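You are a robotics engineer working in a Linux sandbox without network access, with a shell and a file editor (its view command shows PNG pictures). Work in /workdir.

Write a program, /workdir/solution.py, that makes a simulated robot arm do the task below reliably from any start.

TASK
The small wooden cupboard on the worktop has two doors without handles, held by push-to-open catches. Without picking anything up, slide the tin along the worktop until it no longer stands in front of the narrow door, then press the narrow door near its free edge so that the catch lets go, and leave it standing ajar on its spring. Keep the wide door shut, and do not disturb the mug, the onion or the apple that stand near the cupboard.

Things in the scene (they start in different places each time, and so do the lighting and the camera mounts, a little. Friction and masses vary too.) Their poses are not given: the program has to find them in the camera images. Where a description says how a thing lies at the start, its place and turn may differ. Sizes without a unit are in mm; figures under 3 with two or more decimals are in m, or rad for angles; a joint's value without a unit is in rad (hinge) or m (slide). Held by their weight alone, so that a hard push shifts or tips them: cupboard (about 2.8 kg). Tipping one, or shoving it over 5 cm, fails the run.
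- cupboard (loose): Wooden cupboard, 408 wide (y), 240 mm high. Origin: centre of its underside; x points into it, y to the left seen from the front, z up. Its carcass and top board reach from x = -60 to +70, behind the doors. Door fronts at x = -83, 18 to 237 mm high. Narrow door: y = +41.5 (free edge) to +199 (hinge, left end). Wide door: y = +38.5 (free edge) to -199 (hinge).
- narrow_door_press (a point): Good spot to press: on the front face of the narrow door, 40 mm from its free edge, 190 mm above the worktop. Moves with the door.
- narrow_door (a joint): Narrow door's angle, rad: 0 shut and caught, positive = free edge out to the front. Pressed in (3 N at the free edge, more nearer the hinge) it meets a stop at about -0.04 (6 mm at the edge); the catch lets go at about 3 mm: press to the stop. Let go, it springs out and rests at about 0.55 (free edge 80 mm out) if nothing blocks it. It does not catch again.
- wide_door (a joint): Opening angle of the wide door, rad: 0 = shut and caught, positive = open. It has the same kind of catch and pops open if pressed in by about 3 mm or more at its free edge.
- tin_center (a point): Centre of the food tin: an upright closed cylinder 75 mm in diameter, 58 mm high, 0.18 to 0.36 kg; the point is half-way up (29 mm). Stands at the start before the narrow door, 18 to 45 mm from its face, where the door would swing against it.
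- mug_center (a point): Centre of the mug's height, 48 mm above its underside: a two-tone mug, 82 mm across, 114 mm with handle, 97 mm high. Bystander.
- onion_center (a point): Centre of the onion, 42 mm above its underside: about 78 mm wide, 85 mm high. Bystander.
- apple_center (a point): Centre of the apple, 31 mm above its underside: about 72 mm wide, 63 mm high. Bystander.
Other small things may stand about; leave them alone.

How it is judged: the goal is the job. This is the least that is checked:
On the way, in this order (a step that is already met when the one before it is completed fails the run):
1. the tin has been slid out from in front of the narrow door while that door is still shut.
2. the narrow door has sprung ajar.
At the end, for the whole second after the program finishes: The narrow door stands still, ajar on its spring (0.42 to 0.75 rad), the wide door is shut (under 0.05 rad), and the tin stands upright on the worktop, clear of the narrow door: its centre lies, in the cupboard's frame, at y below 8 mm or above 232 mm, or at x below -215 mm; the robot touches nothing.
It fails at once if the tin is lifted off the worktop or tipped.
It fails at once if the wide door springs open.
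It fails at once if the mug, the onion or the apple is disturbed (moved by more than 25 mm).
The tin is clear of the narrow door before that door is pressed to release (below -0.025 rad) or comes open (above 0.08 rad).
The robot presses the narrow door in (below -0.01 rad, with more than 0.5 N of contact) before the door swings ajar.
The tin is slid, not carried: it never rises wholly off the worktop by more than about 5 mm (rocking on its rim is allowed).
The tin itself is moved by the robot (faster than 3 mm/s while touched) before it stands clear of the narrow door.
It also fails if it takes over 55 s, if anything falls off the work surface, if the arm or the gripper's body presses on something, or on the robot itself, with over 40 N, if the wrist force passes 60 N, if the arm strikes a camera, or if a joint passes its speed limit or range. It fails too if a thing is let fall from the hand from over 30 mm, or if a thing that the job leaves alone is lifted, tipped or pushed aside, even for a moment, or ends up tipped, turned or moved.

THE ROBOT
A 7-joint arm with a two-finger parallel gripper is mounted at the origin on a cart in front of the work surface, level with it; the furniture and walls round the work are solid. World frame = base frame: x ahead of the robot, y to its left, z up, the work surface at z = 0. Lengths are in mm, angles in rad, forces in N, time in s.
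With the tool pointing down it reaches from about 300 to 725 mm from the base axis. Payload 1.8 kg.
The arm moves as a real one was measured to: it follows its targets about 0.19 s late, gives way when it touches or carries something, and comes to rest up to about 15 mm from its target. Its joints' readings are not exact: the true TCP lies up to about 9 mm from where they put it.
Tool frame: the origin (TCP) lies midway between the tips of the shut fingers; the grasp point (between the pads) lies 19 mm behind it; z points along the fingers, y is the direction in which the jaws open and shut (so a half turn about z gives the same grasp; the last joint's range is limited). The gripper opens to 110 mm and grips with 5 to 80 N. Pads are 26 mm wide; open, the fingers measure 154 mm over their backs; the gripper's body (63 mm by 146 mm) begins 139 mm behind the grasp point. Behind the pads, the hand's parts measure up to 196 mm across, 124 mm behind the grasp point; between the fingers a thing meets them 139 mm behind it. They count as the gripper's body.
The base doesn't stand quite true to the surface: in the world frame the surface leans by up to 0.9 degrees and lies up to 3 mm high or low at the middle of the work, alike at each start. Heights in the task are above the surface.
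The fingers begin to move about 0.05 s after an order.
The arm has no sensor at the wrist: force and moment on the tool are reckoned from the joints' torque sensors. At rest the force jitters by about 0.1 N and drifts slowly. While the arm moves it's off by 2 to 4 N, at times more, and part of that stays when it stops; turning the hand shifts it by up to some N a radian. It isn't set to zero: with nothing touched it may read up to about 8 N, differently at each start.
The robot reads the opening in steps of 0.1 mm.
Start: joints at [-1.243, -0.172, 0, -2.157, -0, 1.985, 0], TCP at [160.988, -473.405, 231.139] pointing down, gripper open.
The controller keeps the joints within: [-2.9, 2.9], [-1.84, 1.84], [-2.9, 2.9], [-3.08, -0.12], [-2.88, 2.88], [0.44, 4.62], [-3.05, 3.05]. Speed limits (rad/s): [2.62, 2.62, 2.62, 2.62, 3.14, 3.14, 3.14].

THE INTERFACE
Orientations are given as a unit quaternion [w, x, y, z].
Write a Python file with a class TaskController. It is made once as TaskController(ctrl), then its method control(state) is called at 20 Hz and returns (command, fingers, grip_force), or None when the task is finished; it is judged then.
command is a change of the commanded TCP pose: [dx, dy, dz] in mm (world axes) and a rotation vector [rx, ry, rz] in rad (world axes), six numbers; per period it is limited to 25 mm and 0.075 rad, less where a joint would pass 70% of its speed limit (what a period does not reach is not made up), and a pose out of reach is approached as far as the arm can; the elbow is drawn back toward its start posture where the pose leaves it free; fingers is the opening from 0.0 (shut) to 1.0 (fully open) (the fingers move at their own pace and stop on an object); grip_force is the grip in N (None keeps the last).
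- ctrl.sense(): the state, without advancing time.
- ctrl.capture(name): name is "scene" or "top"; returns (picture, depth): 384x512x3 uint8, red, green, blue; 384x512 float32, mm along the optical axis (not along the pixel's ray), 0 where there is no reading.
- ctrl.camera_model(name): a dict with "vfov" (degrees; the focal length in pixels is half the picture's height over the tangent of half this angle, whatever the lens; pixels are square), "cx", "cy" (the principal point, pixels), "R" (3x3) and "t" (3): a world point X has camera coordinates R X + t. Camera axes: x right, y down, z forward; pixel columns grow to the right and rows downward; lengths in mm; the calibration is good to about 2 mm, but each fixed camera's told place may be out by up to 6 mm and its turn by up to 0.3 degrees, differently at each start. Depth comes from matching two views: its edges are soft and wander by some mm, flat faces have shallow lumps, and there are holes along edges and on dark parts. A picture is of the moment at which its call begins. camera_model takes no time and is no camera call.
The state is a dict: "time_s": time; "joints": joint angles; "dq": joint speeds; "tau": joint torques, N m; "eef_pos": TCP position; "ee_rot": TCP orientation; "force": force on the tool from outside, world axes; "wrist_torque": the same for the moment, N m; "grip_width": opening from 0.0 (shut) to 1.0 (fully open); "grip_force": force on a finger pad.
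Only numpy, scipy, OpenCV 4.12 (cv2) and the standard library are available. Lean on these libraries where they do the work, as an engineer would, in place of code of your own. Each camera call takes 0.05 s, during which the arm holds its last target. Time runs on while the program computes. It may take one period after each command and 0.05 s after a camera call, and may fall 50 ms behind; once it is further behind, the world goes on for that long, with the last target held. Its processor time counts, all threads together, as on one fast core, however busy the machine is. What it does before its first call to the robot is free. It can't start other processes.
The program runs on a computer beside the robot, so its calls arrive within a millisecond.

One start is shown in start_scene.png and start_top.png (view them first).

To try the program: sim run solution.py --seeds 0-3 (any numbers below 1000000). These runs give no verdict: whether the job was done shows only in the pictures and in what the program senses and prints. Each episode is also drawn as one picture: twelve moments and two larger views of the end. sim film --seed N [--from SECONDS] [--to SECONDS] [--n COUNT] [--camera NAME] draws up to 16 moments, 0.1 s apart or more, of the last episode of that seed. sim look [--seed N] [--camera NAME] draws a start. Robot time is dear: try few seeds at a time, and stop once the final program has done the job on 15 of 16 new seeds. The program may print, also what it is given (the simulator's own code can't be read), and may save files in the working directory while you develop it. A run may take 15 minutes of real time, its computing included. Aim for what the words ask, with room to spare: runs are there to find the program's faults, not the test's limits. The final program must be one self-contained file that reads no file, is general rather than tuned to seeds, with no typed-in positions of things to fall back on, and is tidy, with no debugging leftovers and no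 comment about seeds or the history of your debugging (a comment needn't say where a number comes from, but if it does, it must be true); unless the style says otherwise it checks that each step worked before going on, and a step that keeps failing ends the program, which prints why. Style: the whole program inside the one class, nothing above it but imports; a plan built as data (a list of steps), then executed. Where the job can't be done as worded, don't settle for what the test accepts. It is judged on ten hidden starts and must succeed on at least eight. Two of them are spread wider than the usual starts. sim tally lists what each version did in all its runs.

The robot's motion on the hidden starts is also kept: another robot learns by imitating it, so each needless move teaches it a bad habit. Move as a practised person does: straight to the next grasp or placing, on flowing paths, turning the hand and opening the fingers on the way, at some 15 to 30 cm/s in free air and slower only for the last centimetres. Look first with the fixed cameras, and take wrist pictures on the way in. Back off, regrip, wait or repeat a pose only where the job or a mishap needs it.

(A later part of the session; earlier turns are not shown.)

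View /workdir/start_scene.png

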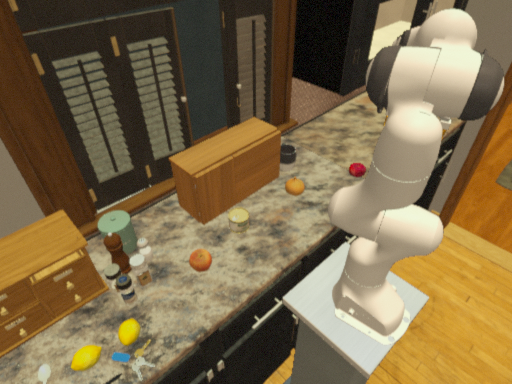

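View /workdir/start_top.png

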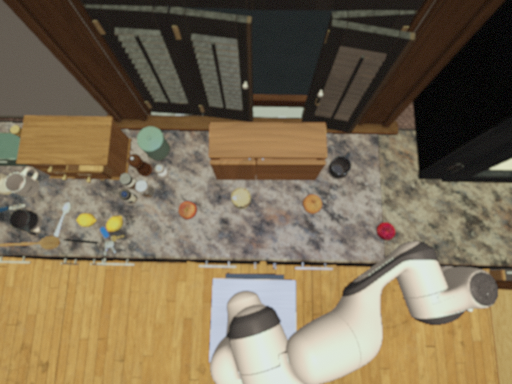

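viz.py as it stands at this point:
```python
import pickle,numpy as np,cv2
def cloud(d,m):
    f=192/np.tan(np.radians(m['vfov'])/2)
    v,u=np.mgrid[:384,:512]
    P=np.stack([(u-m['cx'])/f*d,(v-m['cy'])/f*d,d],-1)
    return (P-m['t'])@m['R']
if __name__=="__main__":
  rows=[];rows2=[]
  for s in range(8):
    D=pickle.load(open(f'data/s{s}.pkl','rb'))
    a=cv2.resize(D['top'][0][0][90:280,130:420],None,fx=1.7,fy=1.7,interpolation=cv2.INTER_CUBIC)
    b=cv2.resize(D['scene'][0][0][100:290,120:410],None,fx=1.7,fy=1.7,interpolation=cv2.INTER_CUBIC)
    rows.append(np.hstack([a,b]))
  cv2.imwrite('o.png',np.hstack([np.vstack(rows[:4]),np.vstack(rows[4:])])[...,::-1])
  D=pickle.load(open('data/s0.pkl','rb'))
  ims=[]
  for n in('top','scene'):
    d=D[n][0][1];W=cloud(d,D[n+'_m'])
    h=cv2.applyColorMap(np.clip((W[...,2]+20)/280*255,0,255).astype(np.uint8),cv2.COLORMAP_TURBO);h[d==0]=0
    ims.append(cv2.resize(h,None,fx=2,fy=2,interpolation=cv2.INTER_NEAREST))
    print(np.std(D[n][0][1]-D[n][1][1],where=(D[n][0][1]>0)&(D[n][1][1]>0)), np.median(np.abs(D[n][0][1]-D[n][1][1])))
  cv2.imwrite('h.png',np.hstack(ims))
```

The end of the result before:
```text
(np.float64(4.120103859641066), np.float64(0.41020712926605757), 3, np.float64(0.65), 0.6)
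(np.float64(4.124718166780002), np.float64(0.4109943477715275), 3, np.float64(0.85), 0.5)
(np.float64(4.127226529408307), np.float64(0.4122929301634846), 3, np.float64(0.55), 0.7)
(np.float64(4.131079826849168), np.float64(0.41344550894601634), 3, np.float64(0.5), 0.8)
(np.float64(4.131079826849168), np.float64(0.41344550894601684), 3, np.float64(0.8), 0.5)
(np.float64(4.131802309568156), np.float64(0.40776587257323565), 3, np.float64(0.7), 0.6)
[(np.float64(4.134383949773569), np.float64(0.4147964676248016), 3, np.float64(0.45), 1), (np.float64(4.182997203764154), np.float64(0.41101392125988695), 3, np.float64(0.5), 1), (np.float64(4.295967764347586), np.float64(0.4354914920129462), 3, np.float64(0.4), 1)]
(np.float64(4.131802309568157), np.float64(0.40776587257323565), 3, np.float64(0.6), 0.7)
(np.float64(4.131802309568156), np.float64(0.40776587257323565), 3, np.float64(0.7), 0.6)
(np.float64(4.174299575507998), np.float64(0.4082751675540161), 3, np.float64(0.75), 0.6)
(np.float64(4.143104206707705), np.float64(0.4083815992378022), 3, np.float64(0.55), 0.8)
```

```bash
cd /workdir; cat > solution.py <<'E'
from collections import deque

import cv2
import numpy as np
from scipy import ndimage
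from scipy.interpolate import BSpline
from scipy.spatial import cKDTree
from scipy.spatial.transform import Rotation


class TaskController:
    """Slides the tin aside with half-open fingers, then presses the narrow door open.

    Lengths are in mm, angles in rad. Planning is done in the cupboard's frame (x into it,
    y to the left, z above the worktop). A hand pose is (x, y, z, yaw, tilt, gap): at yaw 0
    the jaws open square to the doors, and tilt leans the wrist away from them.
    """

    class Failure(Exception):
        """A step did not work; the message says why."""

    PERIOD = 0.05
    CAMERAS = ("top", "scene")

    # The things.
    CUPBOARD_HEIGHT = 240.0
    DOOR_X = -83.0
    NARROW_HINGE_Y, NARROW_EDGE_Y = 199.0, 41.5
    WIDE_HINGE_Y = -199.0
    PRESS_Y, PRESS_Z = NARROW_EDGE_Y + 40.0, 190.0
    AJAR = (0.42, 0.75)
    TIN_RADIUS, TIN_HEIGHT = 37.5, 58.0
    TIN_CLEAR_Y = -5.0

    # The hand.
    FULL_GAP = 110.0
    FINGER_HALF_WIDTH = 13.0
    GRIP_FORCE = 40.0
    HAND_DOWN = Rotation.from_matrix([[0, -1, 0], [-1, 0, 0], [0, 0, -1]])

    # The motion.
    FREE_SPEED, NEAR_SPEED, PUSH_SPEED, PRESS_SPEED = 290.0, 170.0, 120.0, 25.0
    ACCELERATION = 700.0
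    TURN_SPEED = 0.9
    PUSH_GAP, PUSH_Z = 44.0, 26.0
    PRESS_TILT = np.radians(25)
    PRESS_STANDOFF = 25.0
    PRESS_FORCE = 7.0
    BUMP_FORCE = 18.0
    TRIES = 3

    def __init__(self, ctrl):
        self.ctrl = ctrl
        self.state = ctrl.sense()
        self.rays = {name: self.pixel_rays(name) for name in self.CAMERAS}
        self.plan = [
            # (name, action, check); a step whose check fails is done again.
            ("survey the worktop", self.survey, self.check_door_shut),
            ("slide the tin aside", self.slide_tin, self.check_tin_clear),
            ("press the narrow door", self.press_door, self.check_door_ajar),
        ]
        self.script = self.execute()

    def control(self, state):
        self.state = state
        return next(self.script, None)

    def execute(self):
        for name, action, check in self.plan:
            for _ in range(self.TRIES):
                try:
                    yield from action()
                    yield from check()
                    break
                except self.Failure as failure:
                    print(f"{name}: {failure}")
            else:
                print(f"Stopped: could not {name} in {self.TRIES} tries.")
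                return
        print("Done: the tin is aside and the narrow door stands ajar.")
E
cat > per2.py <<'E'
E
rm per2.py
```

```bash
cd /workdir; cat > solution.py <<'E'
from collections import deque

import cv2
import numpy as np
from scipy import ndimage
from scipy.interpolate import BSpline
from scipy.spatial import cKDTree
from scipy.spatial.transform import Rotation


class TaskController:
    """Slides the tin aside with half-open fingers, then presses the narrow door open.

    Lengths are in mm, angles in rad. Planning is done in the cupboard's frame (x into it,
    y to the left, z above the worktop). A hand pose is (x, y, z, yaw, tilt, gap): at yaw 0
    the jaws open square to the doors, and tilt leans the wrist away from them.
    """

    class Failure(Exception):
        """A step did not work and may be tried again; the message says why."""

    class Abort(Exception):
        """Going on would not help; the message says why."""

    PERIOD = 0.05
    CAMERAS = ("top", "scene")
    TRIES = 3

    # The things.
    CUPBOARD_WIDTH, CUPBOARD_HEIGHT = 408.0, 240.0
    DOOR_X, HINGE_Y, FREE_EDGE_Y = -83.0, 199.0, 41.5
    AJAR = (0.42, 0.75)
    TIN_RADIUS, TIN_HEIGHT = 37.5, 58.0

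    # The hand.
    FULL_GAP = 110.0
    FINGER_HALF_WIDTH = 13.0
    GRIP_FORCE = 40.0
    HAND_DOWN = Rotation.from_matrix([[0, -1, 0], [-1, 0, 0], [0, 0, -1]])

    # The motion.
    FREE_SPEED, NEAR_SPEED, PUSH_SPEED = 290.0, 180.0, 120.0
    ACCELERATION = 700.0
    BUMP_FORCE = 14.0
    PUSH_GAP, PUSH_Z = 46.0, 26.0
    PUSH_REACH = 44.0  # from the TCP to the tin's centre while both fingers touch it
    PRESS_Y, PRESS_Z, PRESS_TILT = FREE_EDGE_Y + 40.0, 190.0, np.radians(24)
    PRESS_STANDOFF, PRESS_SPEED, PRESS_FORCE = 28.0, 25.0, 7.0

    def __init__(self, ctrl):
        self.ctrl = ctrl
        self.state = ctrl.sense()
        self.views = {}        # camera -> (worktop plane, cupboard pose) as that camera sees them
        self.worktop = None    # z = a x + b y + c in the world
        self.cupboard = None   # (x, y, yaw) in the world
        self.tin = None
        self.obstacles = None
        self.pose = None       # where the hand is meant to be
        self.press_force = self.PRESS_FORCE

        # The target last sent, and a model of how late the arm follows the planned path.
        self.target_pos = self.state["eef_pos"].copy()
        self.target_rot = Rotation.from_quat(self.state["ee_rot"], scalar_first=True)
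        self.pending = deque([self.target_pos.copy()] * 4, maxlen=4)
        self.expected = self.target_pos.copy()
        self.trim = np.zeros(3)

        self.plan = [
            # name, action, check
            ("survey the worktop", self.survey, self.check_survey),
            ("slide the tin aside", self.slide_tin, self.check_tin_clear),
            ("press the narrow door", self.press_door, self.check_door_ajar),
        ]
        self.script = self.execute()

    def control(self, state):
        periods = round((state["time_s"] - self.state["time_s"]) / self.PERIOD)
        for period in range(periods):
            self.expected += 0.45 * (self.pending[0] - self.expected)
            if period < periods - 1:
                self.pending.append(self.pending[-1])
        self.state = state
        return next(self.script, None)

    def execute(self):
        """Runs the plan. Actions and checks that move or wait yield one command a period."""
        for name, action, check in self.plan:
            for _ in range(self.TRIES):
                try:
                    yield from action() or ()
                    yield from check() or ()
                    break
                except self.Failure as failure:
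                    print(f"Tried to {name}: {failure}.")
                except self.Abort as reason:
                    print(f"Stopped while trying to {name}: {reason}.")
                    return
            else:
                print(f"Stopped: could not {name} in {self.TRIES} tries.")
                return
        print("Done: the tin is aside and the narrow door stands ajar.")

    # ---------------------------------------------------------------- steps

    def survey(self):
        """Finds the worktop, the cupboard, the tin and whatever else stands about."""
        clouds = {}
        for name in self.CAMERAS:
            points = self.world_points(name)
            plane = self.fit_worktop(points)
            points[:, 2] -= points[:, :2] @ plane[:2] + plane[2]
            cupboard = self.fit_cupboard(points)
            self.views[name] = plane, cupboard
            clouds[name] = self.into_frame(points, cupboard)
        self.worktop, self.cupboard = np.mean(list(self.views.values()), axis=0)
        self.tin = self.find_tin(clouds.values(), (self.FREE_EDGE_Y - 20, self.HINGE_Y + 20))
        self.obstacles = self.find_obstacles(clouds["top"])
        self.pose = self.measured_pose()

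    def check_survey(self):
        first, second = (cupboard for _, cupboard in self.views.values())
        if np.hypot(*(first - second)[:2]) > 35 or abs(first[2] - second[2]) > 0.07:
            raise self.Failure("the cameras disagree about the cupboard")

    def slide_tin(self):
        """Comes down left of the tin, pushes it to the right, and rises to face the door."""
        start, end = self.choose_push()
        x, y, _, *hand = start
        reach = [((x - 20, y - 110, 160, *hand), self.FREE_SPEED),
                 ((x, y, 140, *hand), self.FREE_SPEED),
                 ((x, y, 70, *hand), self.NEAR_SPEED),
                 (start, self.PUSH_SPEED)]
        if self.pose[1] < y - 350:
            # Swing round the robot's base, clear above the things on the worktop.
            swing = (x - 40, y - 350, 200, 0, hand[1] / 2, self.PUSH_GAP)
            reach.insert(0, (swing, self.FREE_SPEED))
        if (yield from self.follow(reach)):
            yield from self.follow([(end, self.PUSH_SPEED)])

        x, y, z, *hand = self.pose
        ready = self.press_pose(self.PRESS_STANDOFF)
        back = 15 if y < self.tin[1] + self.PUSH_REACH else 0
        yield from self.follow([((x, y + back, z + 25, *hand), self.NEAR_SPEED),
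                                ((x, y + 2 * back, max(z + 50, 130), *hand), self.FREE_SPEED),
                                (self.press_pose(self.PRESS_STANDOFF + 25), self.FREE_SPEED),
                                (ready, self.NEAR_SPEED)])

    def check_tin_clear(self):
        clouds = self.look()
        self.tin = self.find_tin(clouds, (-80, self.HINGE_Y + 20))
        if self.tin[1] > self.FREE_EDGE_Y - self.TIN_RADIUS - 6:
            raise self.Failure("the tin still stands before the narrow door")

    def press_door(self):
        """Presses the door to its stop by feel, then draws back out of its swing."""
        ready = self.press_pose(self.PRESS_STANDOFF)
        if np.linalg.norm(self.pose[:3] - ready[:3]) > 1:
            yield from self.follow([(ready, self.NEAR_SPEED)])
        inward = np.array([np.cos(self.cupboard[2]), np.sin(self.cupboard[2]), 0])
        free, pose = [], ready.copy()
        while pose[0] < self.DOOR_X + 35:
            resistance = -self.state["force"] @ inward
            if len(free) < 10:
                free.append(resistance)
            if resistance - np.median(free) > self.press_force:
                break
            pose[0] += self.PRESS_SPEED * self.PERIOD
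            yield self.command(pose, trim_gain=0)
        away = (self.DOOR_X - 125, self.PRESS_Y, self.PRESS_Z + 45, 0, self.PRESS_TILT / 3, 0)
        yield from self.follow([(self.press_pose(45), self.NEAR_SPEED), (away, self.FREE_SPEED)])

    def check_door_ajar(self):
        """Watches the narrow door until it has come to rest."""
        last = np.inf
        for _ in range(10):
            for _ in range(4):
                yield self.command(self.pose, trim_gain=0)
            points = np.vstack(self.look())
            angle = self.door_angle(points, side=1)
            if abs(angle - last) < 0.02:
                break
            last = angle
        if self.door_angle(points, side=-1) > 0.12:
            raise self.Abort("the wide door is open")
        if angle < 0.12:
            self.press_force += 1.5
            raise self.Failure("the catch did not let go")
        if not self.AJAR[0] < angle < self.AJAR[1]:
            raise self.Abort(f"the narrow door stands at {angle:.2f} rad, not ajar on its spring")

    # ---------------------------------------------------------------- planning

    def choose_push(self):
        """Returns the hand's first and last pose of a push that keeps clear of everything."""
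        tin_x, tin_y = self.tin
        obstacles = self.obstacles[:, :2]

        # Come down behind the tin, or midway to its neighbour where the gap is narrow.
        behind = obstacles[(obstacles[:, 1] > tin_y) & (obstacles[:, 0] > tin_x - 85), 1]
        room = behind.min(initial=np.inf) - self.FINGER_HALF_WIDTH - tin_y - self.PUSH_REACH
        if room < 12:
            raise self.Abort("there is no room for the fingers beside the tin")
        start_y = tin_y + self.PUSH_REACH + min(room / 2, 24)

        # Goals in order of preference: well past the free edge, veering off the doors.
        lane = min(tin_x, self.DOOR_X - self.TIN_RADIUS - 38)
        goals = [(lane + dx, y) for y in (-35, -25, -15) for dx in (0, -15, 10, -30)]
        tree = cKDTree(obstacles)
        clearances = [tree.query(np.linspace(self.tin, goal, 20))[0].min() - self.TIN_RADIUS
                      for goal in goals]
        best = np.argmax(np.minimum(clearances, 30))
        if clearances[best] < 8:
            raise self.Abort("there is no free lane for the tin")
        goal_x, goal_y = goals[best]
        return self.push_pose(tin_x, start_y), self.push_pose(goal_x, goal_y + self.PUSH_REACH)

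    def push_pose(self, x, y):
        """The nearer the doors, the more the hand leans back to keep its body off them."""
        tilt = np.radians(np.interp(self.DOOR_X - x, (55, 85), (16, 7)))
        return np.array([x - 2, y, self.PUSH_Z, 0, tilt, self.PUSH_GAP])

    def press_pose(self, standoff):
        return np.array([self.DOOR_X - standoff, self.PRESS_Y, self.PRESS_Z, 0, self.PRESS_TILT, 0])

    def trajectory(self, waypoints):
        """Rounds the corners of a list of (pose, speed) and returns one pose for each period."""
        nodes = np.array([(*self.pose, waypoints[0][1])] + [(*p, v) for p, v in waypoints])
        degree = min(2, len(waypoints))
        knots = np.pad(np.linspace(0, 1, len(nodes) - degree + 1), degree, mode="edge")
        path = BSpline(knots, nodes, degree)(np.linspace(0, 1, 300))
        chords = np.diff(path[:, :3], axis=0)
        lengths = np.linalg.norm(chords, axis=1) + 1e-6
        bends = np.linalg.norm(np.diff(chords / lengths[:, None], axis=0), axis=1) / lengths[1:]

        # Squared speed, limited by the waypoints' speeds, by bends, and by starting and stopping.
        squared = np.minimum(path[1:-1, 6] ** 2, self.ACCELERATION / (bends + 1e-9))
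        squared = np.pad(squared, 1)
        gain = 2 * self.ACCELERATION * np.r_[0, np.cumsum(lengths)]
        squared = np.minimum.accumulate(squared - gain) + gain
        squared = np.minimum.accumulate((squared + gain)[::-1])[::-1] - gain
        speeds = np.sqrt(np.maximum(squared, 0))
        times = np.r_[0, np.cumsum(2 * lengths / (speeds[:-1] + speeds[1:]))]
        ticks = np.linspace(0, times[-1], int(np.ceil(times[-1] / self.PERIOD)) + 1)[1:]
        return np.column_stack([np.interp(ticks, times, column) for column in path.T[:6]])

    # ---------------------------------------------------------------- moving

    def follow(self, waypoints):
        """Moves along the waypoints. Stops and returns False if something is in the way."""
        start_force = self.state["force"]
        for pose in self.trajectory(waypoints):
            bumped = np.linalg.norm(self.state["force"] - start_force) > self.BUMP_FORCE
            if bumped or np.linalg.norm(self.expected - self.state["eef_pos"]) > 35:
                print("The hand was held up on its way.")
                self.pose = self.measured_pose()
                return False
            yield self.command(pose)
        return True

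    def command(self, pose, trim_gain=0.12):
        """One period's command toward a pose, trimmed for the arm's friction and sag."""
        self.pose = np.array(pose, float)
        x, y, z, yaw, tilt, gap = self.pose
        heading = Rotation.from_euler("z", self.cupboard[2])
        position = heading.apply([x, y, z]) + [*self.cupboard[:2], 0]
        position[2] += position[:2] @ self.worktop[:2] + self.worktop[2]
        rotation = heading * Rotation.from_euler("zy", [yaw, -tilt]) * self.HAND_DOWN

        self.trim = np.clip(self.trim + trim_gain * (self.expected - self.state["eef_pos"]), -12, 12)
        self.pending.append(position)
        step = self.limited(position + self.trim - self.target_pos, 24.0)
        turn = self.limited((rotation * self.target_rot.inv()).as_rotvec(), 0.07)
        self.target_pos += step
        self.target_rot = Rotation.from_rotvec(turn) * self.target_rot
        return np.r_[step, turn], float(np.clip(gap / self.FULL_GAP, 0, 1)), self.GRIP_FORCE

    def measured_pose(self):
        position = self.state["eef_pos"].copy()
        position[2] -= position[:2] @ self.worktop[:2] + self.worktop[2]
        hand = Rotation.from_quat(self.state["ee_rot"], scalar_first=True)
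        turned = Rotation.from_euler("z", -self.cupboard[2]) * hand * self.HAND_DOWN.inv()
        yaw, pitch, _ = turned.as_euler("zyx")
        return np.r_[self.into_frame(position[None], self.cupboard)[0],
                     yaw, -pitch, self.state["grip_width"] * self.FULL_GAP]

    @staticmethod
    def limited(vector, length):
        return vector * length / max(np.linalg.norm(vector), length)

    # ---------------------------------------------------------------- seeing

    def world_points(self, name):
        """Takes a picture and returns its points over the worktop within the arm's reach."""
        _, depth = self.ctrl.capture(name)
        model = self.ctrl.camera_model(name)
        focal = depth.shape[0] / 2 / np.tan(np.radians(model["vfov"]) / 2)
        rows, columns = np.nonzero(depth)
        z = depth[rows, columns]
        seen = np.column_stack([(columns - model["cx"]) * z / focal, (rows - model["cy"]) * z / focal, z])
        points = (seen - model["t"]) @ model["R"]
        x, y, z = points.T
        return points[(x > 200) & (x < 800) & (np.abs(y) < 600) & (z > -30) & (z < 280)]

    def look(self):
        """Both cameras' points in the cupboard's frame, each by its own view of the cupboard."""
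        clouds = []
        for name, (plane, cupboard) in self.views.items():
            points = self.world_points(name)
            points[:, 2] -= points[:, :2] @ plane[:2] + plane[2]
            clouds.append(self.into_frame(points, cupboard))
        return clouds

    @staticmethod
    def into_frame(points, frame):
        x, y, yaw = frame
        return (points - [x, y, 0]) @ Rotation.from_euler("z", yaw).as_matrix()

    @staticmethod
    def blobs(points, cell):
        """Labels the points by the connected patch that they form seen from above."""
        cells = ((points[:, :2] - points[:, :2].min(axis=0)) / cell).astype(int)
        grid = np.zeros(cells.max(axis=0) + 1, bool)
        grid[tuple(cells.T)] = True
        return ndimage.label(grid, np.ones((3, 3)))[0][tuple(cells.T)]

    def fit_worktop(self, points):
        flat = points[np.abs(points[:, 2]) < 22][::4]
        if len(flat) < 500:
            raise self.Failure("the worktop is not in view")
        for _ in range(4):
            terms = np.column_stack([flat[:, :2], np.ones(len(flat))])
            plane = np.linalg.lstsq(terms, flat[:, 2], rcond=None)[0]
            errors = flat[:, 2] - terms @ plane
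            flat = flat[np.abs(errors) < 2.5 * errors.std()]
        return plane

    def fit_cupboard(self, points):
        """Returns (x, y, yaw): roughly from the top board, then exactly from the door fronts."""
        high = points[np.abs(points[:, 2] - self.CUPBOARD_HEIGHT) < 10]
        labels = self.blobs(high, 8.0) if len(high) else np.zeros(0, int)
        counts = np.bincount(labels, minlength=1)
        for label in np.argsort(-counts)[:np.count_nonzero(counts > 300)]:
            board = high[labels == label]
            centre, sides, angle = cv2.minAreaRect(board[:, :2].astype(np.float32))
            if abs(max(sides) - self.CUPBOARD_WIDTH) < 50 and 100 < min(sides) < 210:
                break
        else:
            raise self.Failure("the cupboard is not in view")

        frame = np.array([*centre, np.radians((angle + 45) % 90 - 45)])
        band = points[(points[:, 2] > 105) & (points[:, 2] < 215)]
        for tolerance in (28, 12, 8):
            x, y, _ = self.into_frame(band, frame).T
            front = (np.abs(x - self.DOOR_X) < tolerance) & (np.abs(y) < self.HINGE_Y - 20)
            if front.sum() < 100:
                raise self.Failure("the doors are not in view")
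            slope, offset = np.polyfit(y[front], x[front], 1)
            middle = np.percentile(self.into_frame(board, frame)[:, 1], (1, 99)).mean()
            frame[:2] += Rotation.from_euler("z", frame[2]).apply([offset - self.DOOR_X, middle, 0])[:2]
            frame[2] -= slope
        return frame

    def find_tin(self, clouds, y_range):
        """Returns the centre of the tin's lid, sought along the front of the cupboard."""
        points = np.vstack(list(clouds))
        x, y, z = points.T
        lid = points[(np.abs(z - self.TIN_HEIGHT + 2) < 9) & (x < self.DOOR_X - 10), :2]
        if self.obstacles is not None and len(lid):
            lid = lid[cKDTree(self.obstacles[:, :2]).query(lid)[0] > 8]
        grid = np.mgrid[self.DOOR_X - 125:self.DOOR_X - 35:6, y_range[0]:y_range[1]:6]
        spots = grid.reshape(2, -1).T
        tree = cKDTree(lid)
        counts = tree.query_ball_point(spots, self.TIN_RADIUS, return_length=True)
        if counts.max() < 80:
            raise self.Failure("no upright tin is in view")
        centre = spots[counts.argmax()]
        for _ in range(4):
            centre = lid[tree.query_ball_point(centre, self.TIN_RADIUS + 6)].mean(axis=0)
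        return centre

    def find_obstacles(self, points):
        """Returns the points of everything but the tin that stands before the doors' plane."""
        standing = points[(points[:, 2] > 18) & (points[:, 0] < self.DOOR_X - 20)]
        others = standing[np.linalg.norm(standing[:, :2] - self.tin, axis=1) > self.TIN_RADIUS + 17]
        if len(others) == 0:
            return others
        labels = self.blobs(others, 7.0)
        return others[np.bincount(labels)[labels] >= 12]

    def door_angle(self, points, side):
        """Opening angle of the door hinged on the left (side 1) or on the right (side -1)."""
        band = points[(points[:, 2] > 105) & (points[:, 2] < 215)]
        out, along = self.DOOR_X - band[:, 0], self.HINGE_Y - side * band[:, 1]
        radius, bearing = np.hypot(out, along), np.arctan2(out, along)
        leaf = (radius > 35) & (radius < 140) & (bearing > -0.15) & (bearing < 1.2)
        if leaf.sum() < 60:
            raise self.Abort("a door is hidden from the cameras")
        leaf &= np.abs(bearing - np.median(bearing[leaf])) * radius < 10
        return np.arctan(np.polyfit(along[leaf], out[leaf], 1)[0])
E
cat > off.py <<'E'
import pickle,numpy as np,time,sys,glob
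from solution import TaskController as T
np.set_printoptions(suppress=True,linewidth=200,precision=2)
class C:
    def __init__(s,D):s.D=D
    def sense(s):return s.D['state']
    def capture(s,n):return s.D[n][0]
    def camera_model(s,n):return s.D[n+'_m']
for s in range(8):
    c=T(C(pickle.load(open(f'data/s{s}.pkl','rb'))));t=time.process_time();c.survey();c.check_survey();t=time.process_time()-t
    a,b=c.choose_push();P=np.vstack(c.look())
    print(s,'%.3f'%t,c.cupboard,c.tin,a,b,c.door_angle(P,1).round(3),c.door_angle(P,-1).round(3))
    o=c.obstacles;print('   ',o[o[:,1]>0,1].min().round(),o[o[:,1]<=0,1].max().round(), c.pose)
E
OMP_NUM_THREADS=1 python3 off.py
cat > dbg_tail.py <<'E'

import pickle, time
_Base = TaskController
class TaskController(_Base):
    def __init__(s, ctrl):
        s.log=[]; s.looks=[]; s.phase=''
        super().__init__(ctrl)
    def look(s):
        c=super().look(); s.looks.append((s.state['time_s'],[x.astype(np.float32) for x in c])); return c
    def find_tin(s,*a):
        t=super().find_tin(*a); print('t=%.2f tin'%s.state['time_s'],t.round(1)); return t
    def door_angle(s,p,side):
        t=super().door_angle(p,side); print('t=%.2f door'%s.state['time_s'],side,round(t,3)); return t
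    def press_door(s):
        s.phase='press'; yield from super().press_door(); s.phase='end'
    def control(s,st):
        r=super().control(st)
        if s.cupboard is not None:
            s.log.append(dict(st=st,pose=s.pose.copy(),meas=s.measured_pose(),trim=s.trim.copy(),err=s.expected-st['eef_pos'],phase=s.phase))
        if r is None:
            fn='data/r_%d_%d.pkl'%(s.cupboard[0]*10,s.cupboard[1]*10)
            p=s.world_points('scene'); pl,cb=s.views['scene']; p[:,2]-=p[:,:2]@pl[:2]+pl[2]; q=s.into_frame(p,cb)
            w=q[(q[:,2]>105)&(q[:,2]<215)&(abs(q[:,0]+83)<15)&(q[:,1]>-180)&(q[:,1]<20)]; k=np.polyfit(w[:,1],w[:,0],1)
            d=[]
            for cl in s.looks[-1][1][:1]:
                o=s.find_obstacles(cl); 
                for sg in (1,-1):
                    f=lambda o:o[(o[:,2]<100)&(o[:,2]>35)&(sg*o[:,1]>(240 if sg>0 else 90))&(sg*o[:,1]<(360 if sg>0 else 270))&(o[:,0]>-300),:2]
                    if len(f(o)): d.append((f(o).mean(0)-f(s.obstacles).mean(0)).round(1))
            print(fn,'cupboard',s.cupboard.round(2),'wide front x at y=-80: %.1f slope %.3f'%(np.polyval(k,-80),k[0]),'bystander shift',d)
            pickle.dump(dict(log=s.log,looks=s.looks,cup=s.cupboard,obs=s.obstacles),open(fn,'wb'))
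        return r
E
cat > show.py <<'E'
import pickle,sys,numpy as np
np.set_printoptions(suppress=True,linewidth=220,precision=1)
D=pickle.load(open(sys.argv[1],'rb'));yaw=D['cup'][2];c,s=np.cos(yaw),np.sin(yaw);R=np.array([[c,-s,0],[s,c,0],[0,0,1]])
for i,l in enumerate(D['log']):
    if l['phase']=='press' or i%3==0:
        print('%.2f'%l['st']['time_s'],l['phase'],l['pose'][:3],l['meas'][:3],'%.1f'%np.degrees(l['meas'][4]),'err',l['err']@R,'trim',l['trim']@R,'F',l['st']['force']@R,'q4 %.2f'%l['st']['joints'][3])
E
cat solution.py dbg_tail.py > dbg.py; sim run dbg.py --seeds 0
```

```text
0 0.037 [563.27 -80.15  -0.14] [-146.42  126.51] [-148.42  194.51   26.      0.      0.24   46.  ] [-160.5     9.     26.      0.      0.17   46.  ] -0.024 -0.025
    255.0 -130.0 [-341.43 -447.32  232.46    0.47    0.    109.95]
1 0.031 [585.59  71.92   0.14] [-158.27  100.44] [-160.27  168.44   26.      0.      0.17   46.  ] [-160.5     9.     26.      0.      0.17   46.  ] -0.025 -0.041
    282.0 -155.0 [-495.34 -482.33  237.81    0.19    0.    109.95]
2 0.033 [588.89 -17.91  -0.13] [-151.72  112.25] [-153.72  180.25   26.      0.      0.21   46.  ] [-160.5     9.     26.      0.      0.17   46.  ] -0.006 0.026
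    256.0 -147.0 [-364.16 -508.15  233.5     0.46    0.    109.95]
3 0.030 [581.86 -12.44   0.03] [-164.1    95.78] [-166.1   163.78   26.      0.      0.14   46.  ] [-166.1     9.     26.      0.      0.14   46.  ] 0.017 -0.023
    268.0 -155.0 [-432.66 -450.2   225.18    0.3     0.    109.95]
4 0.040 [615.27 -37.83  -0.12] [-150.84   95.22] [-152.84  163.22   26.      0.      0.21   46.  ] [-160.5     9.     26.      0.      0.17   46.  ] -0.004 0.035
    272.0 -139.0 [-397.1  -488.48  231.79    0.45    0.    109.95]
5 0.031 [550.35 101.26  -0.06] [-165.5    91.83] [-167.5   159.83   26.      0.      0.14   46.  ] [-167.5     9.     26.      0.      0.14   46.  ] 0.011 0.006
    284.0 -107.0 [-351.77 -598.74  229.12    0.39    0.    109.95]
6 0.034 [607.18   0.42  -0.04] [-142.18  110.46] [-144.18  178.46   26.      0.      0.26   46.  ] [-160.5     9.     26.      0.      0.17   46.  ] -0.006 -0.024
    271.0 -150.0 [-428.68 -489.98  232.13    0.36    0.    109.95]
7 0.034 [572.4   42.57  -0.09] [-161.65  123.  ] [-163.65  191.     26.      0.      0.16   46.  ] [-163.65    9.     26.      0.      0.16   46.  ] -0.015 0.002
    271.0 -126.0 [-363.37 -551.14  233.06    0.42    0.    109.95]
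seed 0: ran (11.9 s)
  peaks (forces smoothed over 0.04 s; joint_speed as a share of its limit): {'wrist_N': 7.36, 'joint_speed': 0.41}
  printed:
    t=0.00 tin [-145.7  125.7]
    t=6.40 tin [-168.3  -32.7]
    t=10.15 door 1 0.535
    t=10.45 door 1 0.546
    t=10.45 door -1 -0.022
    Done: the tin is aside and the narrow door stands ajar.
    data/r_5628_-803.pkl cupboard [ 5.629e+02 -8.031e+01 -1.500e-01] wide front x at y=-80: -85.1 slope -0.022 bystander shift [array([0.2, 1. ]), array([-2.9,  1.2])]
seed 0 drawn, picture: /workdir/pics/film_10_0.png
1 run
```

```bash
cd /workdir; python3 show.py data/r_5628_-803.pkl
```

View /workdir/pics/film_10_0.png

```text
0.00  [-338.8 -445.5  232.2] [-340.  -447.9  232.5] 0.1 err [0. 0. 0.] trim [0. 0. 0.] F [ 1.7  2.7 -4. ] q4 -2.16
0.25  [-333.5 -435.4  231.1] [-339.9 -447.8  232.5] 0.0 err [ 0.7  1.6 -0.2] trim [ 0.2  0.3 -0. ] F [ 1.3  2.2 -4.1] q4 -2.16
0.40  [-320.7 -410.5  228.3] [-337.4 -446.1  232.2] -0.0 err [ 0.   3.3 -0.3] trim [ 0.3  1.2 -0.1] F [ 0.8  0.6 -3.1] q4 -2.16
0.55  [-302.1 -373.6  224.1] [-328.7 -433.4  228.9] -0.1 err [-1.1  5.2  1.4] trim [0.1 3.  0.1] F [-0.   0.4 -4.3] q4 -2.18
0.70  [-283.3 -335.   219.6] [-310.6 -402.   224.7] 0.1 err [-4.7  2.2  2.4] trim [-1.2  4.3  0.9] F [ 0.5  1.1 -5.1] q4 -2.23
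0.85  [-265.  -296.2  215.1] [-288.3 -360.5  221.8] 0.8 err [-8.8 -2.7  1.1] trim [-3.9  3.9  1.5] F [ 3.2  1.7 -3.9] q4 -2.30
1.00  [-247.4 -257.1  210.3] [-269.9 -317.8  219.4] 1.6 err [-8.7 -7.1 -0.9] trim [-7.2  1.8  1.4] F [ 2.2  2.6 -4.6] q4 -2.38
1.15  [-230.7 -217.6  205.5] [-255.9 -278.1  215.7] 2.5 err [-4.5 -7.9 -1.9] trim [-9.4 -1.1  0.8] F [ 2.9  1.7 -4.4] q4 -2.46
1.30  [-215.  -177.7  200.4] [-243.  -240.6  210.6] 3.4 err [-0.1 -6.2 -1.5] trim [-9.9 -3.5  0.2] F [ 1.7  1.7 -3.4] q4 -2.52
1.45  [-200.8 -137.3  195. ] [-229.  -203.   204.5] 4.4 err [ 2.3 -4.2 -0.4] trim [-9.3 -5.3 -0.1] F [ 3.2  1.4 -4.4] q4 -2.58
1.60  [-188.7  -96.3  189.2] [-214.2 -164.3  198.4] 5.3 err [ 2.9 -2.9  0.5] trim [-8.3 -6.5  0. ] F [ 3.6  2.9 -5.2] q4 -2.62
1.75  [-179.9  -54.5  183. ] [-200.2 -124.3  192.5] 6.4 err [ 2.5 -2.3  1. ] trim [-7.3 -7.3  0.3] F [ 4.   2.4 -5.6] q4 -2.66
1.90  [-175.6  -12.1  176. ] [-188.5  -83.2  186.6] 7.4 err [ 2.1 -2.2  1. ] trim [-6.5 -8.1  0.7] F [ 4.6  0.8 -4.1] q4 -2.69
2.05  [-171.6   30.3  168.8] [-180.9  -41.2  180.2] 8.5 err [ 1.7 -2.3  0.9] trim [-5.9 -9.   1. ] F [ 4.9  1.2 -4.2] q4 -2.73
2.20  [-167.1   72.6  161.6] [-176.5    1.   173.4] 9.7 err [ 1.8 -2.1  0.7] trim [-5.3 -9.7  1.3] F [ 2.9  2.5 -3.9] q4 -2.76
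2.35  [-161.6  114.8  154.3] [-173.    42.2  167. ] 10.9 err [ 2.6 -1.  -0. ] trim [ -4.4 -10.3   1.4] F [ 4.8  0.5 -5.7] q4 -2.77
2.50  [-154.5  156.   145.8] [-169.6   80.5  162.1] 12.4 err [ 4.   3.  -2.4] trim [-3.2 -9.8  0.9] F [ 4.5  1.4 -4.8] q4 -2.78
2.65  [-149.6  183.3  130.8] [-165.9  116.6  154.8] 13.6 err [ 6.2  9.  -2.5] trim [-1.2 -7.2 -0.1] F [ 3.8  1.3 -4.3] q4 -2.77
2.80  [-147.7  193.4  110.2] [-159.6  152.6  144.4] 14.4 err [ 6.4 10.3 -2.9] trim [ 1.2 -3.5 -1. ] F [ 3.9  1.9 -3.4] q4 -2.74
2.95  [-147.7  193.7   81.1] [-153.6  176.2  128. ] 14.7 err [ 4.3  8.7 -2.8] trim [ 3.  -0.1 -2.1] F [ 4.5  3.4 -1.6] q4 -2.72
3.10  [-147.7  193.7   54.6] [-148.5  186.1  104.5] 14.7 err [ 0.6  6.1 -2.4] trim [ 3.8  2.4 -2.9] F [ 4.3  2.8 -2.8] q4 -2.72
3.25  [-147.7  193.7   33.8] [-144.5  186.9   75.5] 14.5 err [-3.2  6.5 -1.5] trim [ 2.9  4.6 -3.7] F [ 4.6  2.1 -2.4] q4 -2.73
3.40  [-147.7  193.7   26. ] [-144.6  185.9   47.2] 14.1 err [-3.1  7.8  2. ] trim [ 1.7  7.3 -3.4] F [ 3.1  2.2 -3.7] q4 -2.74
3.55  [-148.2  186.2   26. ] [-147.7  189.1   27.8] 13.4 err [0.  4.6 4.4] trim [ 1.3  9.5 -2.1] F [ 3.2  2.9 -4.9] q4 -2.74
3.70  [-149.4  168.8   26. ] [-151.2  193.1   20.4] 12.6 err [ 3.4 -1.1  6.6] trim [2.2 9.7 0.1] F [ 3.9  2.8 -4.8] q4 -2.74
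3.85  [-150.6  151.2   26. ] [-147.8  187.4   21.8] 12.5 err [-0.8 -6.8  4.4] trim [2.6 8.1 2. ] F [ 3.2  2.5 -3.5] q4 -2.74
4.00  [-151.8  133.6   26. ] [-144.8  174.2   22.8] 12.0 err [ -4.9 -10.2   3.3] trim [1.2 4.7 3.2] F [ 3.3  4.7 -3.4] q4 -2.75
4.15  [-153.1  116.    26. ] [-144.6  155.1   22.8] 11.6 err [-6.3 -8.5  3.2] trim [-0.9  1.3  4.4] F [ 4.4  5.  -3.6] q4 -2.77
4.30  [-154.3   98.4   26. ] [-146.2  133.6   23.3] 11.3 err [-5.9 -4.5  2.7] trim [-3.2 -0.8  5.5] F [ 5.4  3.6 -5.9] q4 -2.79
4.45  [-155.5   80.8   26. ] [-149.1  112.3   24. ] 11.2 err [-4.3 -0.8  2. ] trim [-4.9 -1.5  6.3] F [ 4.9  3.  -4.9] q4 -2.82
4.60  [-156.7   63.2   26. ] [-151.3   92.3   25.1] 11.2 err [-3.3  1.6  0.9] trim [-6.2 -1.2  6.8] F [ 3.9  3.3 -4.2] q4 -2.84
4.75  [-158.    45.7   26. ] [-153.2   73.6   26.2] 11.2 err [-2.7  2.7 -0.2] trim [-7.2 -0.3  6.8] F [ 4.5  2.7 -5.1] q4 -2.86
4.90  [-159.2   28.1   26. ] [-155.4   55.8   26.9] 11.0 err [-1.7  2.9 -0.9] trim [-8.   0.7  6.5] F [ 3.9  3.7 -5. ] q4 -2.87
5.05  [-160.3   12.4   26. ] [-157.5   39.    27.2] 10.7 err [-0.7  2.1 -1.2] trim [-8.3  1.6  6.1] F [ 4.7  3.3 -4.1] q4 -2.88
5.20  [-160.5    9.4   26.7] [-159.5   23.9   27.3] 10.4 err [-0.  -0.3 -1.3] trim [-8.4  1.8  5.7] F [ 3.3  2.2 -3.8] q4 -2.88
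5.35  [-160.5   15.4   38. ] [-160.4   15.    27.3] 10.2 err [ 0.1 -2.9 -1.3] trim [-8.4  1.   5.2] F [ 4.1  3.3 -4.7] q4 -2.89
5.50  [-160.5   24.7   62.6] [-162.4   14.3   29. ] 9.9 err [ 1.9 -2.6  0.8] trim [-8.  -0.1  5.1] F [ 4.9  2.4 -6.1] q4 -2.89
5.65  [-160.5   32.2   94. ] [-165.4   17.8   40.3] 9.2 err [4.9 0.5 5. ] trim [-6.5 -0.3  6.5] F [ 3.2  1.3 -6.3] q4 -2.88
5.80  [-156.9   43.6  130.5] [-163.7   25.1   66.8] 8.8 err [3.2 1.6 4.5] trim [-5.   0.3  8.3] F [ 2.9  2.5 -6.7] q4 -2.85
5.95  [-146.2   63.6  164.7] [-156.4   34.1  105.3] 9.9 err [-3.2  0.8 -1.3] trim [-5.3  0.7  8.6] F [ 4.8  1.5 -5.6] q4 -2.81
6.10  [-130.2   77.5  184.4] [-141.6   50.4  148. ] 14.4 err [-12.1  -1.   -8.1] trim [-8.6  0.6  6.5] F [ 4.1  2.3 -4.1] q4 -2.80
6.25  [-114.4   81.4  189.9] [-133.7   72.   181.4] 19.2 err [ -7.9  -4.6 -12. ] trim [-12.   -0.6   2.5] F [ 3.1  3.3 -3.2] q4 -2.81
6.40 press [-109.8   81.5  190. ] [-129.    82.3  195.9] 22.3 err [  3.7  -4.3 -11. ] trim [-11.9  -1.7  -0.4] F [ 3.3  2.6 -2.6] q4 -2.82
6.55 press [-108.5   81.5  190. ] [-125.5   81.6  194.6] 23.3 err [11.5 -0.7 -5.4] trim [-11.9  -1.7  -0.4] F [ 3.   2.  -2.9] q4 -2.83
6.60 press [-107.2   81.5  190. ] [-125.4   81.3  193. ] 23.3 err [13.3 -0.2 -3.4] trim [-11.9  -1.7  -0.4] F [ 3.4  2.1 -2.6] q4 -2.84
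6.65 press [-106.    81.5  190. ] [-125.3   81.2  191.6] 23.2 err [14.2  0.1 -1.9] trim [-11.9  -1.7  -0.4] F [ 3.3  2.6 -2.9] q4 -2.84
6.70 press [-104.8   81.5  190. ] [-124.8   81.4  190.8] 23.2 err [14.4  0.  -0.9] trim [-11.9  -1.7  -0.4] F [ 3.6  3.5 -2.9] q4 -2.84
6.75 press [-103.5   81.5  190. ] [-124.2   81.5  190.1] 23.2 err [14.6 -0.  -0.2] trim [-11.9  -1.7  -0.4] F [ 3.2  3.4 -2.7] q4 -2.84
6.80 press [-102.2   81.5  190. ] [-123.5   81.5  189.5] 23.3 err [15.  -0.   0.4] trim [-11.9  -1.7  -0.4] F [ 2.2  3.2 -3. ] q4 -2.84
6.85 press [-101.    81.5  190. ] [-122.9   81.4  189. ] 23.3 err [15.5  0.1  1. ] trim [-11.9  -1.7  -0.4] F [ 2.7  3.3 -3.6] q4 -2.84
6.90 press [-99.8  81.5 190. ] [-122.2   81.3  188.5] 23.3 err [16.   0.2  1.5] trim [-11.9  -1.7  -0.4] F [ 2.5  3.2 -2.2] q4 -2.84
6.95 press [-98.5  81.5 190. ] [-121.6   81.1  188. ] 23.3 err [16.6  0.4  2. ] trim [-11.9  -1.7  -0.4] F [ 2.2  3.  -2.5] q4 -2.84
7.00 press [-97.2  81.5 190. ] [-120.8   81.   187.7] 23.4 err [17.1  0.5  2.3] trim [-11.9  -1.7  -0.4] F [ 2.   3.1 -3.4] q4 -2.84
7.05 press [-96.   81.5 190. ] [-120.    80.9  187.5] 23.4 err [17.4  0.6  2.5] trim [-11.9  -1.7  -0.4] F [ 2.2  2.3 -3.4] q4 -2.83
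7.10 press [-94.8  81.5 190. ] [-118.9   80.7  187.5] 23.4 err [17.7  0.8  2.5] trim [-11.9  -1.7  -0.4] F [ 1.9  3.1 -3.2] q4 -2.83
7.15 press [-93.5  81.5 190. ] [-117.8   80.5  187.6] 23.4 err [17.8  1.   2.5] trim [-11.9  -1.7  -0.4] F [ 2.   2.7 -2.8] q4 -2.83
7.20 press [-92.2  81.5 190. ] [-116.6   80.3  187.7] 23.4 err [17.8  1.2  2.3] trim [-11.9  -1.7  -0.4] F [ 2.8  4.  -3.3] q4 -2.83
7.25 press [-91.   81.5 190. ] [-115.3   80.1  187.9] 23.4 err [17.8  1.4  2.2] trim [-11.9  -1.7  -0.4] F [ 3.4  3.  -4.4] q4 -2.82
7.30 press [-89.8  81.5 190. ] [-114.    79.9  188. ] 23.4 err [17.7  1.6  2. ] trim [-11.9  -1.7  -0.4] F [ 3.7  2.2 -4. ] q4 -2.82
7.35 press [-88.5  81.5 190. ] [-112.6   79.6  188.1] 23.4 err [17.6  1.9  1.9] trim [-11.9  -1.7  -0.4] F [ 3.4  2.1 -3.9] q4 -2.82
7.40 press [-87.2  81.5 190. ] [-111.3   79.3  188.2] 23.5 err [17.5  2.2  1.8] trim [-11.9  -1.7  -0.4] F [ 3.6  1.9 -3.6] q4 -2.81
7.45 press [-86.   81.5 190. ] [-110.    79.   188.2] 23.4 err [17.4  2.5  1.8] trim [-11.9  -1.7  -0.4] F [ 4.1  1.3 -4.5] q4 -2.81
7.50 press [-84.8  81.5 190. ] [-108.6   78.7  188.3] 23.4 err [17.3  2.8  1.7] trim [-11.9  -1.7  -0.4] F [ 4.4  2.5 -3.5] q4 -2.81
7.55 press [-83.5  81.5 190. ] [-107.3   78.3  188.3] 23.4 err [17.3  3.2  1.7] trim [-11.9  -1.7  -0.4] F [ 4.1  3.3 -3.6] q4 -2.80
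7.60 press [-82.2  81.5 190. ] [-106.    78.   188.3] 23.4 err [17.2  3.5  1.7] trim [-11.9  -1.7  -0.4] F [ 4.6  3.2 -3.9] q4 -2.80
7.65 press [-81.   81.5 190. ] [-104.6   77.6  188.3] 23.4 err [17.1  3.9  1.7] trim [-11.9  -1.7  -0.4] F [ 4.5  3.1 -3.8] q4 -2.80
7.70 press [-79.8  81.5 190. ] [-103.3   77.3  188.3] 23.4 err [17.1  4.2  1.7] trim [-11.9  -1.7  -0.4] F [ 4.2  3.5 -4. ] q4 -2.79
7.75 press [-78.5  81.5 190. ] [-102.    77.1  188.3] 23.4 err [17.   4.4  1.7] trim [-11.9  -1.7  -0.4] F [ 4.3  3.5 -4.3] q4 -2.79
7.80 press [-77.2  81.5 190. ] [-100.7   77.   188.3] 23.4 err [17.   4.5  1.7] trim [-11.9  -1.7  -0.4] F [ 4.1  3.7 -4. ] q4 -2.79
7.85 press [-76.   81.5 190. ] [-99.5  76.9 188.3] 23.4 err [17.   4.6  1.7] trim [-11.9  -1.7  -0.4] F [ 4.3  3.1 -3.5] q4 -2.78
7.90 press [-74.8  81.5 190. ] [-98.3  76.9 188.3] 23.4 err [17.   4.6  1.7] trim [-11.9  -1.7  -0.4] F [ 4.2  3.2 -3.4] q4 -2.78
7.95 press [-73.5  81.5 190. ] [-97.   76.9 188.3] 23.4 err [17.   4.6  1.7] trim [-11.9  -1.7  -0.4] F [ 3.8  2.8 -3.7] q4 -2.78
8.00 press [-72.2  81.5 190. ] [-95.8  77.  188.3] 23.4 err [17.   4.5  1.7] trim [-11.9  -1.7  -0.4] F [ 3.5  2.5 -3.1] q4 -2.77
8.05 press [-71.   81.5 190. ] [-94.6  77.  188.3] 23.4 err [17.1  4.5  1.7] trim [-11.9  -1.7  -0.4] F [ 4.1  3.2 -3.2] q4 -2.77
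8.10 press [-69.8  81.5 190. ] [-93.4  77.  188.4] 23.4 err [17.1  4.5  1.6] trim [-11.9  -1.7  -0.4] F [ 4.2  3.5 -3.3] q4 -2.77
8.15 press [-68.5  81.5 190. ] [-92.1  77.1 188.4] 23.4 err [17.1  4.4  1.6] trim [-11.9  -1.7  -0.4] F [ 3.7  3.  -3.1] q4 -2.76
8.20 press [-67.2  81.5 190. ] [-90.9  77.1 188.4] 23.4 err [17.1  4.4  1.6] trim [-11.9  -1.7  -0.4] F [ 3.7  2.4 -3. ] q4 -2.76
8.25 press [-66.   81.5 190. ] [-89.7  77.1 188.4] 23.4 err [17.2  4.4  1.6] trim [-11.9  -1.7  -0.4] F [ 2.8  1.7 -2.5] q4 -2.76
8.30 press [-64.8  81.5 190. ] [-88.5  77.1 188.4] 23.4 err [17.2  4.4  1.6] trim [-11.9  -1.7  -0.4] F [ 2.8  2.1 -2.5] q4 -2.75
8.35 press [-63.5  81.5 190. ] [-87.2  77.1 188.4] 23.4 err [17.2  4.4  1.6] trim [-11.9  -1.7  -0.4] F [ 2.8  1.4 -2.1] q4 -2.75
8.40 press [-62.2  81.5 190. ] [-86.   77.2 188.4] 23.4 err [17.2  4.3  1.6] trim [-11.9  -1.7  -0.4] F [ 2.2  2.  -2.6] q4 -2.75
8.45 press [-61.   81.5 190. ] [-84.8  77.2 188.4] 23.4 err [17.3  4.3  1.6] trim [-11.9  -1.7  -0.4] F [ 2.7  2.2 -2.3] q4 -2.74
8.50 press [-59.8  81.5 190. ] [-83.9  77.1 188.2] 23.3 err [17.7  4.4  1.8] trim [-11.9  -1.7  -0.4] F [-0.   2.2 -1.1] q4 -2.74
8.55 press [-58.5  81.5 190. ] [-83.4  77.1 188. ] 23.3 err [18.4  4.4  2. ] trim [-11.9  -1.7  -0.4] F [-0.5  2.3 -1.1] q4 -2.74
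8.60 press [-57.2  81.5 190. ] [-83.   77.  187.8] 23.2 err [19.2  4.5  2.2] trim [-11.9  -1.7  -0.4] F [-0.5  1.7 -1.4] q4 -2.74
8.65 press [-56.   81.5 190. ] [-82.5  77.  187.7] 23.2 err [19.9  4.5  2.3] trim [-11.9  -1.7  -0.4] F [-1.7  1.6 -0.6] q4 -2.74
8.70 press [-54.8  81.5 190. ] [-81.9  76.9 187.7] 23.2 err [20.6  4.6  2.3] trim [-11.9  -1.7  -0.4] F [-1.8  1.8 -0.7] q4 -2.73
8.75 press [-53.5  81.5 190. ] [-81.3  76.8 187.7] 23.2 err [21.3  4.7  2.3] trim [-11.9  -1.7  -0.4] F [-1.6  2.1 -1.3] q4 -2.73
8.80 press [-52.2  81.5 190. ] [-80.6  76.7 187.7] 23.1 err [21.8  4.8  2.3] trim [-11.9  -1.7  -0.4] F [-1.5  1.9 -1.2] q4 -2.73
8.85 press [-53.1  81.5 190. ] [-79.9  76.7 187.7] 23.1 err [22.3  4.8  2.3] trim [-9.2 -1.1 -0.1] F [-6.   2.6  1. ] q4 -2.73
8.90 press [-55.7  81.5 190. ] [-79.3  76.9 187.7] 23.1 err [23.   4.6  2.3] trim [-6.4 -0.6  0.2] F [-4.2  1.8 -0.4] q4 -2.72
8.95 press [-59.9  81.5 190.1] [-78.6  77.1 187.7] 23.1 err [23.6  4.4  2.3] trim [-3.6 -0.   0.4] F [-4.3  1.5 -0.2] q4 -2.72
9.00 press [-65.8  81.5 190.4] [-77.9  77.3 187.7] 23.1 err [24.1  4.2  2.3] trim [-0.7  0.5  0.7] F [-3.8  1.2 -0.3] q4 -2.72
9.05 press [-73.5  81.5 190.9] [-77.1  77.7 187.7] 23.0 err [23.6  3.8  2.3] trim [2.1 0.9 1. ] F [-3.7  0.6 -1.3] q4 -2.72
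9.10 press [-82.4  81.5 191.8] [-76.5  78.  187.7] 23.0 err [22.   3.5  2.3] trim [4.7 1.3 1.2] F [-3.4  0.4 -1.1] q4 -2.72
9.15 press [-91.5  81.5 193. ] [-76.2  78.2 187.7] 23.0 err [19.3  3.3  2.3] trim [7.1 1.7 1.5] F [-2.5 -0.  -1.1] q4 -2.71
9.20 press [-100.6   81.5  194.5] [-76.2  78.3 187.9] 23.0 err [15.2  3.2  2.3] trim [8.9 2.1 1.8] F [-2.  -1.3 -2.7] q4 -2.71
9.25 press [-110.    81.5  196.4] [-76.6  78.5 187.7] 22.9 err [10.   3.   2.8] trim [10.1  2.5  2.1] F [-1.4 -1.  -1.4] q4 -2.71
9.30 press [-119.5   81.5  198.7] [-77.9  79.  187.4] 22.7 err [4.2 2.5 3.7] trim [10.6  2.8  2.6] F [ 0.5 -0.4 -1.6] q4 -2.71
9.35 press [-129.2   81.5  201.3] [-80.8  79.8 187.1] 22.3 err [-0.9  1.7  4.9] trim [10.5  3.   3.2] F [ 3.2  0.8 -3.2] q4 -2.71
9.40 press [-139.2   81.5  204.4] [-85.4  80.6 187. ] 21.7 err [-4.9  0.9  6.1] trim [9.9 3.1 3.9] F [ 2.3  0.2 -4.5] q4 -2.71
9.45 press [-149.4   81.5  207.9] [-91.6  81.3 187.2] 20.8 err [-7.5  0.2  7.4] trim [9.  3.1 4.8] F [ 3.   1.6 -5.2] q4 -2.71
9.50 press [-159.9   81.5  211.9] [-99.3  82.4 188. ] 19.9 err [-9.  -0.9  8.4] trim [7.9 3.  5.8] F [ 4.7  3.  -6.4] q4 -2.71
9.55 press [-170.8   81.5  216.4] [-107.8   83.6  189.8] 18.9 err [-9.9 -2.1  8.8] trim [6.7 2.8 6.8] F [ 3.5  2.7 -5. ] q4 -2.71
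9.60 press [-180.8   81.5  221. ] [-117.3   84.3  192.6] 17.9 err [-10.   -2.8   8.6] trim [5.5 2.4 7.9] F [ 4.5  1.8 -4.8] q4 -2.71
9.65 press [-189.2   81.5  225. ] [-127.7   84.3  196.5] 16.7 err [-9.5 -2.8  7.7] trim [4.4 2.1 8.8] F [ 4.4  1.  -4.6] q4 -2.71
9.70 press [-196.    81.5  228.5] [-139.    83.8  201.5] 15.5 err [-8.5 -2.3  6.2] trim [3.4 1.8 9.5] F [ 5.4  2.1 -5.8] q4 -2.71
9.75 press [-201.3   81.5  231.3] [-150.6   82.7  207.6] 14.1 err [-7.4 -1.2  4. ] trim [ 2.5  1.7 10. ] F [ 4.4  1.5 -5.1] q4 -2.70
9.80 press [-205.    81.5  233.3] [-161.8   81.5  214.4] 12.9 err [-6.4  0.   1.3] trim [ 1.7  1.7 10.2] F [ 5.3  2.6 -3.9] q4 -2.69
9.85 press [-207.2   81.5  234.6] [-172.    80.3  221.6] 11.7 err [-5.7  1.2 -1.7] trim [ 1.   1.8 10. ] F [ 4.7  2.6 -3.4] q4 -2.68
9.90 press [-208.    81.5  235. ] [-180.7   79.4  228.5] 10.8 err [-5.2  2.1 -4.7] trim [0.4 2.1 9.4] F [ 3.7  1.9 -2.7] q4 -2.67
9.95 end [-208.    81.5  235. ] [-187.8   78.9  234.5] 10.1 err [-5.1  2.6 -7.4] trim [0.4 2.1 9.4] F [ 4.1  1.3 -3.5] q4 -2.66
10.10 end [-208.    81.5  235. ] [-198.3   78.9  244.1] 9.2 err [ -6.6   2.6 -10.8] trim [0.4 2.1 9.4] F [ 4.3  3.4 -2.5] q4 -2.64
10.35 end [-208.    81.5  235. ] [-200.6   80.5  244.3] 8.9 err [-7.2  1.  -9.4] trim [0.4 2.1 9.4] F [ 5.3  1.8 -4. ] q4 -2.64
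```

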